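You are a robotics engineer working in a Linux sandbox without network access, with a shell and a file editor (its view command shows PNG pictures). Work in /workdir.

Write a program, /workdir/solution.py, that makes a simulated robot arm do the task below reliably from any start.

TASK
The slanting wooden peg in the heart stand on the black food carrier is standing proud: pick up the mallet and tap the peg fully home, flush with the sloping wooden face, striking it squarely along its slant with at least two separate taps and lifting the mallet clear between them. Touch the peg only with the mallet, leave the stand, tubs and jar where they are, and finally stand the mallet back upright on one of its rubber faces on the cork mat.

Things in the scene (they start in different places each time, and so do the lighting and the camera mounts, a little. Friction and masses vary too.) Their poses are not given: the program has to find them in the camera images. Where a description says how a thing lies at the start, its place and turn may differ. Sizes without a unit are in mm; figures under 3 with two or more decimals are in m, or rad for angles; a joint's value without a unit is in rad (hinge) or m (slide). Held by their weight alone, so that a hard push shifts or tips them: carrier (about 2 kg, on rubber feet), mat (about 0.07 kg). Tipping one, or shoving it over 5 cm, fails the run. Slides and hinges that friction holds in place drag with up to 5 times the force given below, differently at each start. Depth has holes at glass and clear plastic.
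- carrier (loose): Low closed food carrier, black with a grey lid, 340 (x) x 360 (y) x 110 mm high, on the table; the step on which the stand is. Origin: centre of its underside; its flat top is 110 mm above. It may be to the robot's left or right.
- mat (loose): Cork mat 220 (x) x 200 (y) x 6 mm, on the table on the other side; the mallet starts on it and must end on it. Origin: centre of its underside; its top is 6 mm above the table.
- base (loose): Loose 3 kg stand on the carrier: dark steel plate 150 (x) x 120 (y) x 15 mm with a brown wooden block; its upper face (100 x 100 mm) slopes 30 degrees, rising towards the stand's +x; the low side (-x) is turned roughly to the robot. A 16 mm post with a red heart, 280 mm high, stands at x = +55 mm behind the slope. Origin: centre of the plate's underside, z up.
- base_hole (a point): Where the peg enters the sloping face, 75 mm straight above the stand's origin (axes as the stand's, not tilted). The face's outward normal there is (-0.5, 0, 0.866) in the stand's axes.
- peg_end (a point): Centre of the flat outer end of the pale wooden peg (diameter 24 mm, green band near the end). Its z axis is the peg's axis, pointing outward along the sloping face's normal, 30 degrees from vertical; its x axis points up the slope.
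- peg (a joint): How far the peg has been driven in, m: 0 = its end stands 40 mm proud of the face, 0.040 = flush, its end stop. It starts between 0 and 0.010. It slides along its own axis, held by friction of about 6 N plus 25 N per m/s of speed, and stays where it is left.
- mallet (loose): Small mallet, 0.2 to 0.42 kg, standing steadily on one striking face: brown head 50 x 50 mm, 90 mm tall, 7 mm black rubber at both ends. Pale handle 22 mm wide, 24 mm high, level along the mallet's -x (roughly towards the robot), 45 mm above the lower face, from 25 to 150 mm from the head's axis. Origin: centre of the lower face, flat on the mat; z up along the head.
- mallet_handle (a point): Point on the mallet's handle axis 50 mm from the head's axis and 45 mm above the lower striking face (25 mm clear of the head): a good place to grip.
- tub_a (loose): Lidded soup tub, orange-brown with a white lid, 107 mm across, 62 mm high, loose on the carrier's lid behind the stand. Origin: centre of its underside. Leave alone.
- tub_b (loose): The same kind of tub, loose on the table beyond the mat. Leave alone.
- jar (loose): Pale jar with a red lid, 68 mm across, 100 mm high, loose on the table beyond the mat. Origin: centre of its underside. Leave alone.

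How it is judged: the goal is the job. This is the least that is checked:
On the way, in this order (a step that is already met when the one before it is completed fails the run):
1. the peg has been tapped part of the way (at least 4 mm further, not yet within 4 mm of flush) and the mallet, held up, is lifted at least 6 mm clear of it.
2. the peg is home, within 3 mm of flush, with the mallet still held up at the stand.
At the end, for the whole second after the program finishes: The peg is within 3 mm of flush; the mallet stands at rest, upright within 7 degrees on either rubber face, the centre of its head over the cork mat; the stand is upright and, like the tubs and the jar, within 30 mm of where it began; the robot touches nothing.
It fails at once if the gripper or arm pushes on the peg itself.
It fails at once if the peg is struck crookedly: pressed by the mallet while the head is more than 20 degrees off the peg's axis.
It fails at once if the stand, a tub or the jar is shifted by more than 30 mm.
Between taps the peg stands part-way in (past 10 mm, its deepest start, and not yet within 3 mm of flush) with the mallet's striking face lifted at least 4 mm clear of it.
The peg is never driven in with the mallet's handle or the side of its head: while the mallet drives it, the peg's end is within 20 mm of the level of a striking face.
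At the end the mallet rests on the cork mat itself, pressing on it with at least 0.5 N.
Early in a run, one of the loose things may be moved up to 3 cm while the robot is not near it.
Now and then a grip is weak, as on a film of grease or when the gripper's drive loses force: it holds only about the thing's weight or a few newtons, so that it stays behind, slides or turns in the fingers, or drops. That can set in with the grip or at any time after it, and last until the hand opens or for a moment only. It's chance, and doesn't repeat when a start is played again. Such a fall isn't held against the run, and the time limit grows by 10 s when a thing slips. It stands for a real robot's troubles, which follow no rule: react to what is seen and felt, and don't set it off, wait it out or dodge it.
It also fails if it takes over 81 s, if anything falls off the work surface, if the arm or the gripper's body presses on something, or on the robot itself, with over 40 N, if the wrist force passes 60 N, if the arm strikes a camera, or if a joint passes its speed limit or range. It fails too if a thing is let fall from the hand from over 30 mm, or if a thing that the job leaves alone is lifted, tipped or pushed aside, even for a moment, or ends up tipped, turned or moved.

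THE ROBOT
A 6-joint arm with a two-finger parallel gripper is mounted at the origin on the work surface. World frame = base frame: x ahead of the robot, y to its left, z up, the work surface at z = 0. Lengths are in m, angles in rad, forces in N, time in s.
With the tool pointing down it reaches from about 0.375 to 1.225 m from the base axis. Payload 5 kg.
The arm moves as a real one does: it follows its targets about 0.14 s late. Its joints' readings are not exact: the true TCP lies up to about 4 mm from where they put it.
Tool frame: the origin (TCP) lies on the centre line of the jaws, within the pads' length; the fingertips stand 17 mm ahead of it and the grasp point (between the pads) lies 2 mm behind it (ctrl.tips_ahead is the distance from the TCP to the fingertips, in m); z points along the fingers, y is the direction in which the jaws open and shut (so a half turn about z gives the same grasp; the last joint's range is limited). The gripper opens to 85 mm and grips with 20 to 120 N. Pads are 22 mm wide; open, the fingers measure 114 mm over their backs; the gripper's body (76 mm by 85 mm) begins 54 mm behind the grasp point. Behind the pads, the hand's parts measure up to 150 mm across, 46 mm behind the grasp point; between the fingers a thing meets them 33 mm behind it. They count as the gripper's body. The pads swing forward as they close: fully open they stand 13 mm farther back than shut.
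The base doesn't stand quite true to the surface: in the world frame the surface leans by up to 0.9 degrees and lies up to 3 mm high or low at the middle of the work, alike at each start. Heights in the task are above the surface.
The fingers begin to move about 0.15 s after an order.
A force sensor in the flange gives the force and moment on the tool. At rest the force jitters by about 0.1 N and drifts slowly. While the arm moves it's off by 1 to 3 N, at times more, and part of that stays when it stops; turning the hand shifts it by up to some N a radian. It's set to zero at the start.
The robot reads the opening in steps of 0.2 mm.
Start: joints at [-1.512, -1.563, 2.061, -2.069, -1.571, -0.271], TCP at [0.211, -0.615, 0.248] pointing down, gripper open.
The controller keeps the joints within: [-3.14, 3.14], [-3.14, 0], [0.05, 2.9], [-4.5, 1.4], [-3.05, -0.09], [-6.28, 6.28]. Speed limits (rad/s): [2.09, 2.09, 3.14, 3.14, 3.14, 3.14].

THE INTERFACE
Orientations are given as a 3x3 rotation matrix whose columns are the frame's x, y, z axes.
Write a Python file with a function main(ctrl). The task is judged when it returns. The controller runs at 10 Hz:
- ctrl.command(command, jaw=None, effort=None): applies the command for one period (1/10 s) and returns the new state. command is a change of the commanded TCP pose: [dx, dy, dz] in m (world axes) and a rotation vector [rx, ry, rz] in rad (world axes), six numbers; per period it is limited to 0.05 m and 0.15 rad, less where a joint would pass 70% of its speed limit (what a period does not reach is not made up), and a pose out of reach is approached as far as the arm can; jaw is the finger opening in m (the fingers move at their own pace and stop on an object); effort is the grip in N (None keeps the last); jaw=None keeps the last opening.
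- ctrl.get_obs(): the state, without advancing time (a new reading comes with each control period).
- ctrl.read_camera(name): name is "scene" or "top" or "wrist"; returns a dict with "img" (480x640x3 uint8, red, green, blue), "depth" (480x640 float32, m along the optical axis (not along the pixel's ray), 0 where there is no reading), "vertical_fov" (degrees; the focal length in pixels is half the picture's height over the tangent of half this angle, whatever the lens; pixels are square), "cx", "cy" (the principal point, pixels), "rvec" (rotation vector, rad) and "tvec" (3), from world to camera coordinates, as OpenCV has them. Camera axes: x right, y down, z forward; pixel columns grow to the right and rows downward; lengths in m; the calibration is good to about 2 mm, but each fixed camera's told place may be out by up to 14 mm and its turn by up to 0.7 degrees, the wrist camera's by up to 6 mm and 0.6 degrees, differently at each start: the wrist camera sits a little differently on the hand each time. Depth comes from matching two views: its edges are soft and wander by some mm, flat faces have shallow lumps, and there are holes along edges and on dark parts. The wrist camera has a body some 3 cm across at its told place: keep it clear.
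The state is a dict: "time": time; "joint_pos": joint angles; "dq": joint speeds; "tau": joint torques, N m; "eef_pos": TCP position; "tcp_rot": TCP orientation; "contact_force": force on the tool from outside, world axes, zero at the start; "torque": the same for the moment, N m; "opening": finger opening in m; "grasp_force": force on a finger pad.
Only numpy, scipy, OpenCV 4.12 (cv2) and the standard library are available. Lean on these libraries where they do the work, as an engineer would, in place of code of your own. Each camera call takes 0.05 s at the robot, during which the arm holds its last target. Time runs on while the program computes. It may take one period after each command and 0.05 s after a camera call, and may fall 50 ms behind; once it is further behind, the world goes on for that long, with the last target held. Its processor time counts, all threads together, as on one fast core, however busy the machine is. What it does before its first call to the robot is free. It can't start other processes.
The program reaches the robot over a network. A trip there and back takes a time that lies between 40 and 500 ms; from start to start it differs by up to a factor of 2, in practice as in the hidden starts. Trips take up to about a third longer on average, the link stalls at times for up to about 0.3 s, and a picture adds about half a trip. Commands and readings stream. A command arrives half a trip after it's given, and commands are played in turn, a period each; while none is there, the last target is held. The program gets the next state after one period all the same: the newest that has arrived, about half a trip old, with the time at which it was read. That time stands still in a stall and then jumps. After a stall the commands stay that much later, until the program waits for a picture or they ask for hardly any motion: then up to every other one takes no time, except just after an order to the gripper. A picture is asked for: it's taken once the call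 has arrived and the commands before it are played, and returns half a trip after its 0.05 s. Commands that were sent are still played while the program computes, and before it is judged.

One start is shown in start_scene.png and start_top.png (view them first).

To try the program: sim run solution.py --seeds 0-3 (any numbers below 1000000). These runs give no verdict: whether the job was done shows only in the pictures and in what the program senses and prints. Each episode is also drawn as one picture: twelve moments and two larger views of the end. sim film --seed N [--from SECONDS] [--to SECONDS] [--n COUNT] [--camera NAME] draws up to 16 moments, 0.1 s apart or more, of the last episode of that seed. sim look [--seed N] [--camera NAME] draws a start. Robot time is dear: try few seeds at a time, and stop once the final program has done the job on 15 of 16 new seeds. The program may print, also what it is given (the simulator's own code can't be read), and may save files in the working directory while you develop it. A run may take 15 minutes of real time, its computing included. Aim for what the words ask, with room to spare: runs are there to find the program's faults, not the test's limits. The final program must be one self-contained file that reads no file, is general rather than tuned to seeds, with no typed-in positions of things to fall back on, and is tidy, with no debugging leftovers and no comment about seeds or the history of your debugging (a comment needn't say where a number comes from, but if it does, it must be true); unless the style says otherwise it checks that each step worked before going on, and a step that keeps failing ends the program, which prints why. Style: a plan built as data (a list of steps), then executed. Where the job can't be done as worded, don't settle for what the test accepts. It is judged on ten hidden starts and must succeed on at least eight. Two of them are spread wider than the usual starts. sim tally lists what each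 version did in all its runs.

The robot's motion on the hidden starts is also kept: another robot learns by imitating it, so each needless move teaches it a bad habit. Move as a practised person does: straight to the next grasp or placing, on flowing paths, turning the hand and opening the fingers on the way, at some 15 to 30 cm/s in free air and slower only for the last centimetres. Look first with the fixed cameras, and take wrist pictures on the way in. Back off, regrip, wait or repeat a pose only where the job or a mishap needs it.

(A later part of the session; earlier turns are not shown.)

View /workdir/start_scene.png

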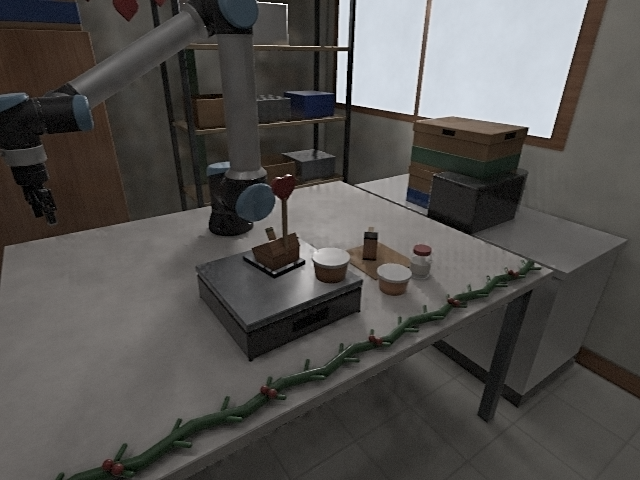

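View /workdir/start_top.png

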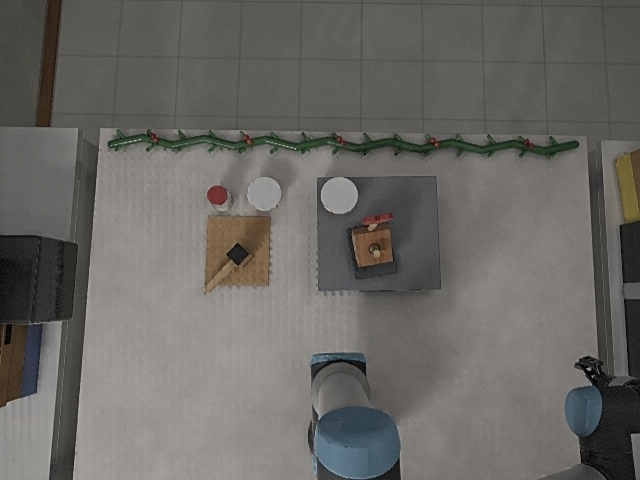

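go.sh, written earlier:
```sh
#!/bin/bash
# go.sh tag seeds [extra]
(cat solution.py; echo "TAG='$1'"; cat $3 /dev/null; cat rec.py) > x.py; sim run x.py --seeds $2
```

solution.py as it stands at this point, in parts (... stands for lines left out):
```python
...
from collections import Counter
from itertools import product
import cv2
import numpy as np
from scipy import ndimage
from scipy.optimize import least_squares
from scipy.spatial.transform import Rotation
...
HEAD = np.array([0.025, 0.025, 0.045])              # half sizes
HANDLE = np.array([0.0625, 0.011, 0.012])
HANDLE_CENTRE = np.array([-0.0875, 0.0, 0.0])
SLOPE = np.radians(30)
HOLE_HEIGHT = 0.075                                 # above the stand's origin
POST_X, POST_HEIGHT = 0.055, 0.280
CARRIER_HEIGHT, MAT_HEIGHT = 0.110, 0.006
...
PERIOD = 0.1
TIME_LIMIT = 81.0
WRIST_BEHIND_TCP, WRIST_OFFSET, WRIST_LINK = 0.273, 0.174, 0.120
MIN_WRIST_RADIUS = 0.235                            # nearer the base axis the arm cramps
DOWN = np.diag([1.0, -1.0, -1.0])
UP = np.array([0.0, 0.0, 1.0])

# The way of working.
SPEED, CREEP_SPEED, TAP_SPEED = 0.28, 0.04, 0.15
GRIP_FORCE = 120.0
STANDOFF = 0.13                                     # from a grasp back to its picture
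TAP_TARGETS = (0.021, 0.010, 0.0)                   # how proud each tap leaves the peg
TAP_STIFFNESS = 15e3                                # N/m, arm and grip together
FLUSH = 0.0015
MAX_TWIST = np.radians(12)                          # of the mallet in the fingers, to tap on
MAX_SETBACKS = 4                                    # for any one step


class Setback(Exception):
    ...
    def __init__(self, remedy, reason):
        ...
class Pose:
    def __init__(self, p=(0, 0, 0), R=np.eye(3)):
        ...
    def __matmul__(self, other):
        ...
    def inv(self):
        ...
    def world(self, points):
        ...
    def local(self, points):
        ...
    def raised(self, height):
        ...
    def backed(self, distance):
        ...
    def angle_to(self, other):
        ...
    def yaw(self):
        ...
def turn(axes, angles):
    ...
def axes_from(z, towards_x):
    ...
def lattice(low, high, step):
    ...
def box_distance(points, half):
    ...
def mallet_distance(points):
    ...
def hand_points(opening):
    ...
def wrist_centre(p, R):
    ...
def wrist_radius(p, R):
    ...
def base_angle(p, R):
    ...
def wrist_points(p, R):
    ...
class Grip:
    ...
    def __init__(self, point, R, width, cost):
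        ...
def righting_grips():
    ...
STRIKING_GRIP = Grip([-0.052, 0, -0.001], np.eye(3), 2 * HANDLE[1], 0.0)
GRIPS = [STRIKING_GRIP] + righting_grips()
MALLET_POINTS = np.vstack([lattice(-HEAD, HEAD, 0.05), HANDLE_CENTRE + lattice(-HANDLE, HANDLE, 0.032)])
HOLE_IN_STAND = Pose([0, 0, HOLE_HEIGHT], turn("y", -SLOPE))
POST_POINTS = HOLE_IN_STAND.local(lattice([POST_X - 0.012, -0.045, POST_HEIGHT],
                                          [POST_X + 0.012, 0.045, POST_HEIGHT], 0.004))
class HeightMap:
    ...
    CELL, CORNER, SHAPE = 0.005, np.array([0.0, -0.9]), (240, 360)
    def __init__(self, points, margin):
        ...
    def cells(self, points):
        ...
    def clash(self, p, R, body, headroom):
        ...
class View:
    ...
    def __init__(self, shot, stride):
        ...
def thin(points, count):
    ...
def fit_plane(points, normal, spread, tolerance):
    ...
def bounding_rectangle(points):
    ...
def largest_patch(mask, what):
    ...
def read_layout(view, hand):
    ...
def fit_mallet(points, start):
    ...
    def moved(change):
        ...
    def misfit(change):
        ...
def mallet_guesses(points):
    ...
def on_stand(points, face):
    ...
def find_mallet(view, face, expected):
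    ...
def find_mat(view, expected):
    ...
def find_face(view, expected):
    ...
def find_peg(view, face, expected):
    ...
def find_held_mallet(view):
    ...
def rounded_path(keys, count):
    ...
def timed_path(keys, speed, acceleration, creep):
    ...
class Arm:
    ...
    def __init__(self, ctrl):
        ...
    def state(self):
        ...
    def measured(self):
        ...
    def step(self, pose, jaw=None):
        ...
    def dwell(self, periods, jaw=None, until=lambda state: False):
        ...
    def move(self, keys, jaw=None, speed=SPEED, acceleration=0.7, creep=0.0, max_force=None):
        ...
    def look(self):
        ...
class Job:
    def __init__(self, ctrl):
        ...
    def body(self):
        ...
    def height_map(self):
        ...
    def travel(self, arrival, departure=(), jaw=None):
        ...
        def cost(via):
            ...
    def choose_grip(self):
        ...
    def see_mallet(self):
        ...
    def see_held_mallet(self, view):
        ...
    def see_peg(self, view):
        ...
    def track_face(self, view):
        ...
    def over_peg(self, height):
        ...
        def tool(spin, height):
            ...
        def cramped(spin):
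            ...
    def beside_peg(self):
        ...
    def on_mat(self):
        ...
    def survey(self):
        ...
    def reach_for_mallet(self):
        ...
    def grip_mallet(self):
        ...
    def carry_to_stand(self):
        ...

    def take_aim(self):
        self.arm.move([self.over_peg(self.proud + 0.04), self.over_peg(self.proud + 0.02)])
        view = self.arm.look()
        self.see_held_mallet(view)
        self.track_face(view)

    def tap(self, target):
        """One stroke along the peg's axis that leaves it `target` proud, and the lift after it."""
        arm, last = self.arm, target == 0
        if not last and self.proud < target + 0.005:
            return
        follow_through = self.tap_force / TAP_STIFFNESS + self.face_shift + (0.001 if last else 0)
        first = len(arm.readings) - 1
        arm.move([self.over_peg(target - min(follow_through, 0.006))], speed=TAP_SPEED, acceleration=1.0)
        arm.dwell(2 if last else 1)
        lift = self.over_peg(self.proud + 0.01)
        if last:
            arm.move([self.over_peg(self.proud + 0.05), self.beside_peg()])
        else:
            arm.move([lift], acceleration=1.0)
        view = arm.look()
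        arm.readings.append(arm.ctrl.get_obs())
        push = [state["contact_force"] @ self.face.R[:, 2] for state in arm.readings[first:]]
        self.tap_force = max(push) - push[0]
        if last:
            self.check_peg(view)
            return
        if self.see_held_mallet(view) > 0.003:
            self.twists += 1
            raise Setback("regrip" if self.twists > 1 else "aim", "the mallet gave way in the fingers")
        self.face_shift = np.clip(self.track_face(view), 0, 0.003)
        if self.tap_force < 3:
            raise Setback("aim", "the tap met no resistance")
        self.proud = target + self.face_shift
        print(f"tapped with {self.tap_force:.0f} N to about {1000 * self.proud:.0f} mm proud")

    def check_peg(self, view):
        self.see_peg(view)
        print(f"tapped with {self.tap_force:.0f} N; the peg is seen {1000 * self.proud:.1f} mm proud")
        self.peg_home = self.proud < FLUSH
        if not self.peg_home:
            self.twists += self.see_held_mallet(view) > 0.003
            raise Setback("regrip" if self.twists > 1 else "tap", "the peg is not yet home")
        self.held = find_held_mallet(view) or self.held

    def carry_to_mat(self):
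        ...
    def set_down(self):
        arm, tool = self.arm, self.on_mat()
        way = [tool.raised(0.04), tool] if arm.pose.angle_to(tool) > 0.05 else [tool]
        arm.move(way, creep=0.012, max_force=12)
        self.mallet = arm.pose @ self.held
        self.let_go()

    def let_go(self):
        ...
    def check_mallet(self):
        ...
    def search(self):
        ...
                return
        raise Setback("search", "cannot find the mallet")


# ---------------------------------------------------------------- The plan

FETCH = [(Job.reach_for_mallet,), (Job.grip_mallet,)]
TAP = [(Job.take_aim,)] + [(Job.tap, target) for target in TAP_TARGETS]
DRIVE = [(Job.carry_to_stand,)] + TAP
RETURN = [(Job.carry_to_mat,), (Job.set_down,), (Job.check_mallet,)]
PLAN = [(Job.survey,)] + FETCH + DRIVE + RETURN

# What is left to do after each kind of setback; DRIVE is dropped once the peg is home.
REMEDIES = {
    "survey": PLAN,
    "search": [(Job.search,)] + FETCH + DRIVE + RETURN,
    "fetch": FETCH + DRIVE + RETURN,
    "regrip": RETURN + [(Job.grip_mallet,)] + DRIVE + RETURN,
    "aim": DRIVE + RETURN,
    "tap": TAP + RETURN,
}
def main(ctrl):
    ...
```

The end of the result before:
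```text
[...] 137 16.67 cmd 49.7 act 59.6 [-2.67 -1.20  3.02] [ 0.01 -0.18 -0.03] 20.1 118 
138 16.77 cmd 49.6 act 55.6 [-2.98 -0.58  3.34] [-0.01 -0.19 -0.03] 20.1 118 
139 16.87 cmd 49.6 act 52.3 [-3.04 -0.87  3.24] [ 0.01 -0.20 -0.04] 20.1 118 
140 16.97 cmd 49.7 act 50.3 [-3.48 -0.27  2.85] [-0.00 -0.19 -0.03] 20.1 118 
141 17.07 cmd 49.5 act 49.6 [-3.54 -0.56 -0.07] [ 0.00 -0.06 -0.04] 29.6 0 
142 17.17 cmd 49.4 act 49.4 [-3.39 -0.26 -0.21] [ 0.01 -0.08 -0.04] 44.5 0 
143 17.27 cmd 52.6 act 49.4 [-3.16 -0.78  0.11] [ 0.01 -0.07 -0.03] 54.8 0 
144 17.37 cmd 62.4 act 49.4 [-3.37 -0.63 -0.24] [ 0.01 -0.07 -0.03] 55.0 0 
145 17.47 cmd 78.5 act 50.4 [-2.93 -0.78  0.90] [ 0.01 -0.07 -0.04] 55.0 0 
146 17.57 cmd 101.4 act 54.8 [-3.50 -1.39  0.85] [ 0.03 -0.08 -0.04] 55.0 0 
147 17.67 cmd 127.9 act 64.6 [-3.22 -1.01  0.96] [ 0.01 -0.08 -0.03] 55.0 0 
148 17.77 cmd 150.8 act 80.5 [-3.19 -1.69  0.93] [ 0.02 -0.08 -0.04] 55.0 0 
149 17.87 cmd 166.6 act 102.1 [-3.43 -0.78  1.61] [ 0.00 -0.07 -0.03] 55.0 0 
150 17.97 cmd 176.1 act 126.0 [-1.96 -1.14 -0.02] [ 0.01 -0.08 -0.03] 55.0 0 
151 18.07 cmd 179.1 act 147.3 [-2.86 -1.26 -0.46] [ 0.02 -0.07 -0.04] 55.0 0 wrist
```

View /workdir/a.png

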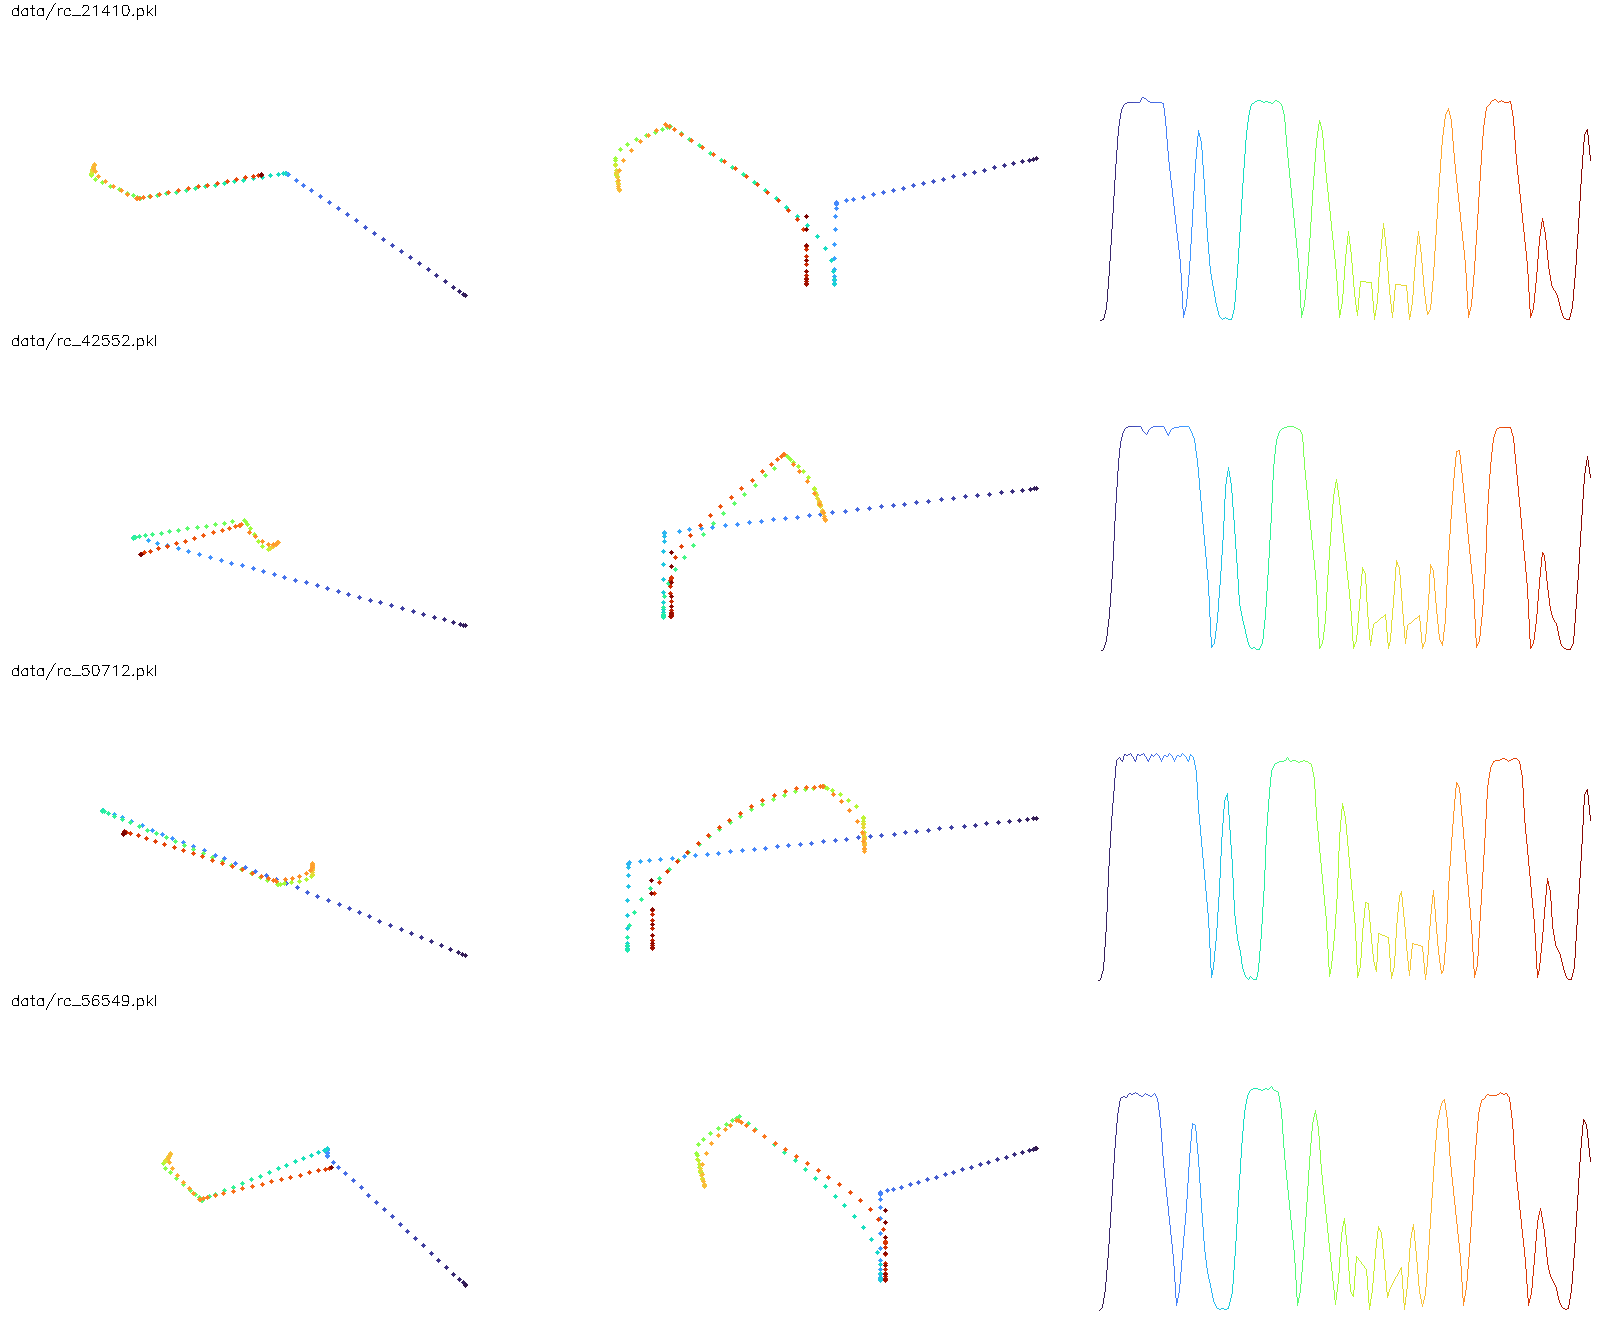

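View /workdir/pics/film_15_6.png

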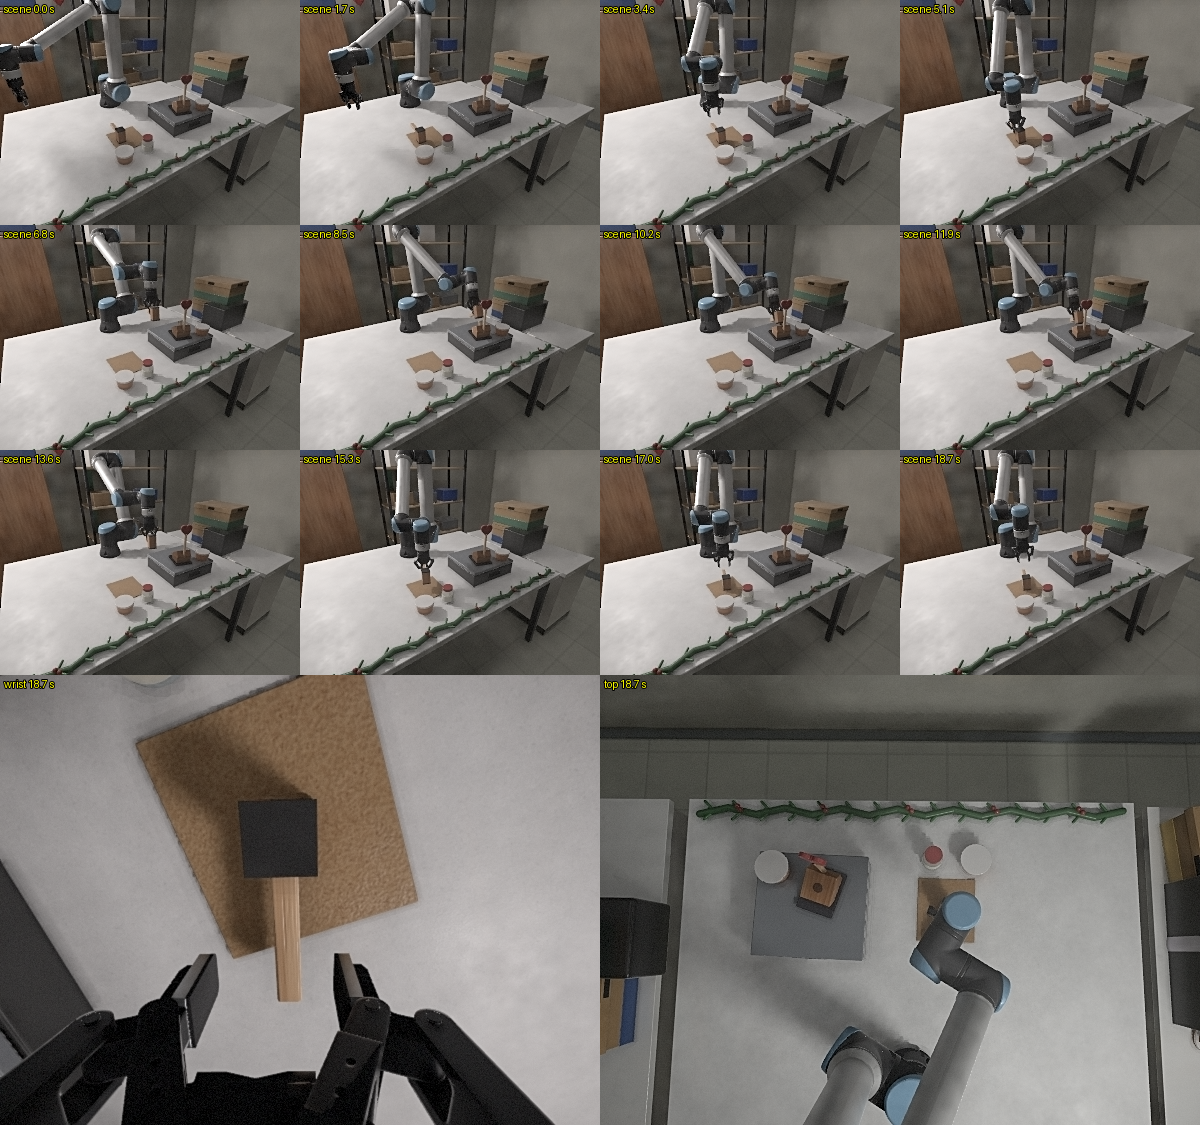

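```bash
cd /workdir; python3 - <<'E'
s=open('solution.py').read()
a=s.index("    def tap(self, target):"); b=s.index("    def check_peg(")
s=s[:a]+'''    def stroke(self, depth, dwell, lift):
        """Strike along the peg's axis until the rubber is `depth` above the face, lift and look."""
        arm, axis = self.arm, self.face.R[:, 2]
        give = min(self.tap_force / TAP_STIFFNESS + self.face_shift, 0.005)
        bottom, first = self.over_peg(depth - give), len(arm.readings)
        arm.move([bottom], speed=TAP_SPEED, acceleration=1.0)
        arm.dwell(dwell)
        arm.move(lift, acceleration=0.9)
        push = [state["contact_force"] @ axis for state in arm.readings[first:]]
        felt = any((state["eef_pos"] - bottom.p) @ axis < 0.004 for state in arm.readings[first:])
        if felt:        # a stall of the link can swallow the readings of the blow
            self.tap_force = max(push) - push[0]
        return arm.look(), felt

    def tap(self, target):
        """Tap the peg part of the way in, to stand `target` proud, and lift the mallet clear."""
        if self.proud < target + 0.005:
            return
        view, felt = self.stroke(target, 1, [self.over_peg(self.proud + 0.01)])
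        if self.see_held_mallet(view) > 0.003:
            self.twists += 1
            raise Setback("regrip" if self.twists > 1 else "aim", "the mallet gave way in the fingers")
        self.face_shift = np.clip(self.track_face(view), 0, 0.003)
        if felt and self.tap_force < 3:
            raise Setback("aim", "the tap met no resistance")
        self.proud = target + self.face_shift
        print(f"tapped with {self.tap_force:.0f} N to about {1000 * self.proud:.0f} mm proud")

'''+s[b:]
s=s.replace('''    def check_peg(self, view):
        self.see_peg(view)
''','''    def tap_home(self):
        """The last tap, onto the face itself, with a look at the peg on the way out."""
        view, _ = self.stroke(-FOLLOW_THROUGH, 2, [self.over_peg(self.proud + 0.05), self.beside_peg()])
        self.see_peg(view)
''')
s=s.replace("TAP_TARGETS = (0.021, 0.010, 0.0)                   # how proud each tap leaves the peg","TAP_TARGETS = (0.021, 0.010)                        # how proud the first taps leave the peg\nFOLLOW_THROUGH = 0.0018                             # of the last tap, past flush")
s=s.replace("for target in TAP_TARGETS]","for target in TAP_TARGETS] + [(Job.tap_home,)]")
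s=s.replace("arm, tool = self.arm, self.on_mat()","arm, tool = self.arm, self.on_mat().raised(-0.001)")
open('solution.py','w').write(s)
E
cat > fault.py <<'E'
import sys as _sys
_step=Arm.step; _st={'n':0,'on':False,'done':False}
def _names():
    f=_sys._getframe();o=[]
    while f:o.append(f.f_code.co_name);f=f.f_back
    return o
def _fstep(self,pose,jaw=None):
    name,k,j,dur=FAULT
    if not _st['done'] and (_st['n'] or name in _names()):
        _st['n']+=1
        if _st['n']>k:
            if jaw: _st['done']=True
            elif _st['n']<=k+dur: jaw=j
            else: jaw=0.0;_st['done']=True;print('fault over at',self.state['time'])
    _step(self,pose,jaw)
Arm.step=_fstep
E
f(){ (echo "FAULT=$3"; cat fault.py) > ex.py; ./go.sh $1 $2 ex.py; }
f d1 8 "('carry_to_stand',7,.03,4)"; f d2 9 "('carry_to_stand',13,.024,5)"; f d3 10 "('carry_to_stand',8,.0232,2)"
```

```text
seed 8: ran (32.94 s, 0.27 s of it while the program computed)
  peaks (forces smoothed over 0.04 s; joint_speed as a share of its limit): {'wrist_N': 40.15, 'joint_speed': 0.51}
  printed:
    fault over at 5.4417
    5.9 s, carry_to_stand: the mallet slipped out of the fingers
    11.3 s, carry_to_stand: the mallet must be stood up before it can be gripped to strike
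    the mallet leans 1.4 degrees, 31 mm from the mat's middle
    tapped with 12 N to about 21 mm proud
    tapped with 13 N to about 10 mm proud
    tapped with 24 N; the peg is seen 0.4 mm proud
    the mallet leans 0.6 degrees, 27 mm from the mat's middle
    Done after 31.2 s: the peg is home and the mallet stands on the mat.
    data/rd1_10568.pkl
seed 8 drawn, picture: /workdir/pics/film_16_8.png
1 run
seed 9: ran (36.37 s, 0.27 s of it while the program computed)
  peaks (forces smoothed over 0.04 s; joint_speed as a share of its limit): {'wrist_N': 49.45, 'joint_speed': 0.59}
  printed:
    fault over at 8.2583
    8.7 s, carry_to_stand: the mallet slipped out of the fingers
    14.0 s, carry_to_stand: the mallet must be stood up before it can be gripped to strike
    the mallet leans 0.2 degrees, 25 mm from the mat's middle
    tapped with 13 N to about 21 mm proud
    tapped with 13 N to about 11 mm proud
    tapped with 23 N; the peg is seen 0.2 mm proud
    the mallet leans 0.7 degrees, 26 mm from the mat's middle
    Done after 34.8 s: the peg is home and the mallet stands on the mat.
    data/rd2_65020.pkl
seed 9 drawn, picture: /workdir/pics/film_17_9.png
1 run
seed 10: ran (33.89 s, 0.38 s of it while the program computed)
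  peaks (forces smoothed over 0.04 s; joint_speed as a share of its limit): {'wrist_N': 50.58, 'joint_speed': 0.64}
  printed:
    fault over at 5.3167
    5.8 s, carry_to_stand: the mallet slipped out of the fingers
    11.4 s, carry_to_stand: the mallet must be stood up before it can be gripped to strike
    the mallet leans 1.1 degrees, 31 mm from the mat's middle
    tapped with 11 N to about 22 mm proud
    tapped with 12 N to about 10 mm proud
    tapped with 24 N; the peg is seen 0.6 mm proud
    the mallet leans 0.4 degrees, 34 mm from the mat's middle
    Done after 32.2 s: the peg is home and the mallet stands on the mat.
    data/rd3_25017.pkl
seed 10 drawn, picture: /workdir/pics/film_18_10.png
1 run
```

```bash
cd /workdir; cat > pk.py <<'E'
import pickle,sys,numpy as np
np.set_printoptions(precision=3,suppress=True,linewidth=200)
for f in sys.argv[1:]:
    log,pics=pickle.load(open(f,'rb'));print(f,[(i,round(o['time'],1)) for n,i,c,o in pics])
    F=np.array([l[2]['contact_force'] for l in log])
    for i in range(8,len(F)):
        o=log[i][2]
        if np.linalg.norm(F[i]-np.median(F[max(0,i-20):i],0))>17 or abs(o['dq']/[2.09,2.09,3.14,3.14,3.14,3.14]).max()>.55: print(i,round(o['time'],1),F[i].round(1),o['eef_pos'],o['tcp_rot'][:,2],round(o['opening'],3),o['dq'].round(1))
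E
python3 pk.py data/rd*
cat > sh2.py <<'E'
import pickle,sys,cv2,numpy as np
rows=[]
for f in sys.argv[2:]:
    log,pics=pickle.load(open(f,'rb'))
    r=[cv2.resize(pics[min(i,len(pics)-1)][2]['img'][...,::-1],(400,300),interpolation=cv2.INTER_AREA) for i in eval(sys.argv[1])]
    rows.append(np.hstack(r))
cv2.imwrite('a.png',np.vstack(rows))
E
python3 sh2.py "[2,3,4,5,-1]" data/rd*
```

View /workdir/a.png

```text
data/rd1_10568.pkl [(0, 0.2), (0, 0.5), (18, 2.6), (62, 7.3), (81, 9.6), (141, 15.8), (194, 21.4), (204, 22.7), (213, 23.9), (222, 25.0), (238, 26.9), (257, 29.1), (279, 31.5)]
97 11.3 [-5.9  2.7 18.7] [ 0.436 -0.097  0.038] [-0.022  0.536 -0.844] 0.048 [-0. -0.  0. -0. -0.  0.]
98 11.4 [-5.8  2.5 18.6] [ 0.436 -0.097  0.038] [-0.022  0.536 -0.844] 0.048 [-0.  0.  0. -0.  0.  0.]
228 25.7 [-0.9 -0.  20.5] [0.408 0.185 0.194] [ 0.513  0.097 -0.853] 0.02 [ 0.   0.1 -0.  -0.1 -0.   0. ]
229 25.8 [-0.5  0.9 19.8] [0.408 0.185 0.194] [ 0.514  0.097 -0.852] 0.02 [-0. -0. -0.  0.  0. -0.]
267 30.1 [ 2.9  7.4 29.6] [ 0.468 -0.284  0.049] [ 0.021  0.009 -1.   ] 0.02 [ 0.   0.  -0.  -0.1  0.  -0. ]
268 30.2 [ 7.1  9.7 33. ] [ 0.469 -0.285  0.048] [ 0.023  0.007 -1.   ] 0.021 [ 0.  0.  0. -0. -0. -0.]
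data/rd2_65020.pkl [(0, 0.2), (0, 0.4), (40, 4.7), (90, 10.0), (110, 12.3), (169, 18.4), (228, 24.6), (236, 25.6), (246, 26.8), (256, 28.0), (271, 29.8), (297, 32.6), (319, 35.0)]
157 17.1 [-21.6  -4.4  44.3] [0.577 0.273 0.089] [ 0.241  0.808 -0.538] 0.048 [ 0.   0.  -0.  -0.1  0.   0. ]
174 19.1 [-7.   2.6  1.2] [0.544 0.181 0.161] [ 0.327  0.71  -0.624] 0.055 [ 0.4 -0.2  0.2 -1.4 -0.6  1.8]
175 19.1 [-8.4  2.6  1.4] [0.543 0.188 0.164] [ 0.366  0.649 -0.668] 0.055 [ 0.5 -0.2  0.1 -1.2 -0.8  1.9]
262 28.7 [-13.5   8.   17.9] [ 0.408 -0.292  0.201] [ 0.496 -0.02  -0.868] 0.02 [ 0.   0.  -0.  -0.1  0.   0. ]
data/rd3_25017.pkl [(0, 0.2), (0, 0.5), (17, 2.6), (62, 7.4), (80, 9.7), (140, 16.0), (196, 21.9), (206, 23.2), (215, 24.4), (224, 25.6), (240, 27.5), (262, 30.0), (284, 32.5)]
96 11.4 [-3.7  2.4 19.1] [ 0.485 -0.14   0.036] [-0.064  0.531 -0.845] 0.048 [ 0. -0.  0. -0. -0. -0.]
97 11.5 [-2.9  1.5 19.9] [ 0.485 -0.14   0.036] [-0.064  0.531 -0.845] 0.048 [ 0. -0.  0. -0. -0.  0.]
114 13.2 [-0.  -0.7 -2.3] [ 0.47  -0.283  0.172] [ 0.132 -0.61  -0.781] 0.048 [ 0.1  0.6  0.2 -1.8 -0.6 -0.4]
115 13.3 [ 0.5 -1.7 -2.3] [ 0.469 -0.295  0.174] [ 0.153 -0.688 -0.71 ] 0.048 [ 0.1  0.8  0.2 -2.  -0.5 -0.5]
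116 13.4 [ 0.3 -2.2 -1.8] [ 0.468 -0.307  0.173] [ 0.171 -0.753 -0.636] 0.048 [ 0.   0.9  0.1 -2.  -0.4 -0.5]
128 14.6 [-6.1  3.  33.7] [ 0.464 -0.319  0.087] [ 0.189 -0.821 -0.538] 0.048 [ 0.   0.1 -0.  -0.1 -0.  -0. ]
129 14.7 [-10.5   8.1  52.3] [ 0.464 -0.319  0.087] [ 0.189 -0.823 -0.535] 0.048 [ 0.  0. -0. -0. -0. -0.]
230 26.3 [-6.6 -3.8 16.8] [0.568 0.206 0.196] [ 0.514 -0.021 -0.857] 0.021 [-0.   0.1 -0.  -0.1  0.   0. ]
231 26.4 [-6.7 -3.9 18.7] [0.569 0.206 0.195] [ 0.516 -0.021 -0.856] 0.021 [-0.  0. -0. -0. -0. -0.]
272 31.1 [-6.6  1.4 22. ] [ 0.461 -0.359  0.046] [ 0.014 -0.006 -1.   ] 0.021 [-0.   0.   0.  -0.1 -0.  -0. ]
273 31.2 [-7.5  5.3 40.3] [ 0.462 -0.36   0.045] [ 0.016 -0.009 -1.   ] 0.021 [ 0.  0. -0. -0.  0. -0.]
```

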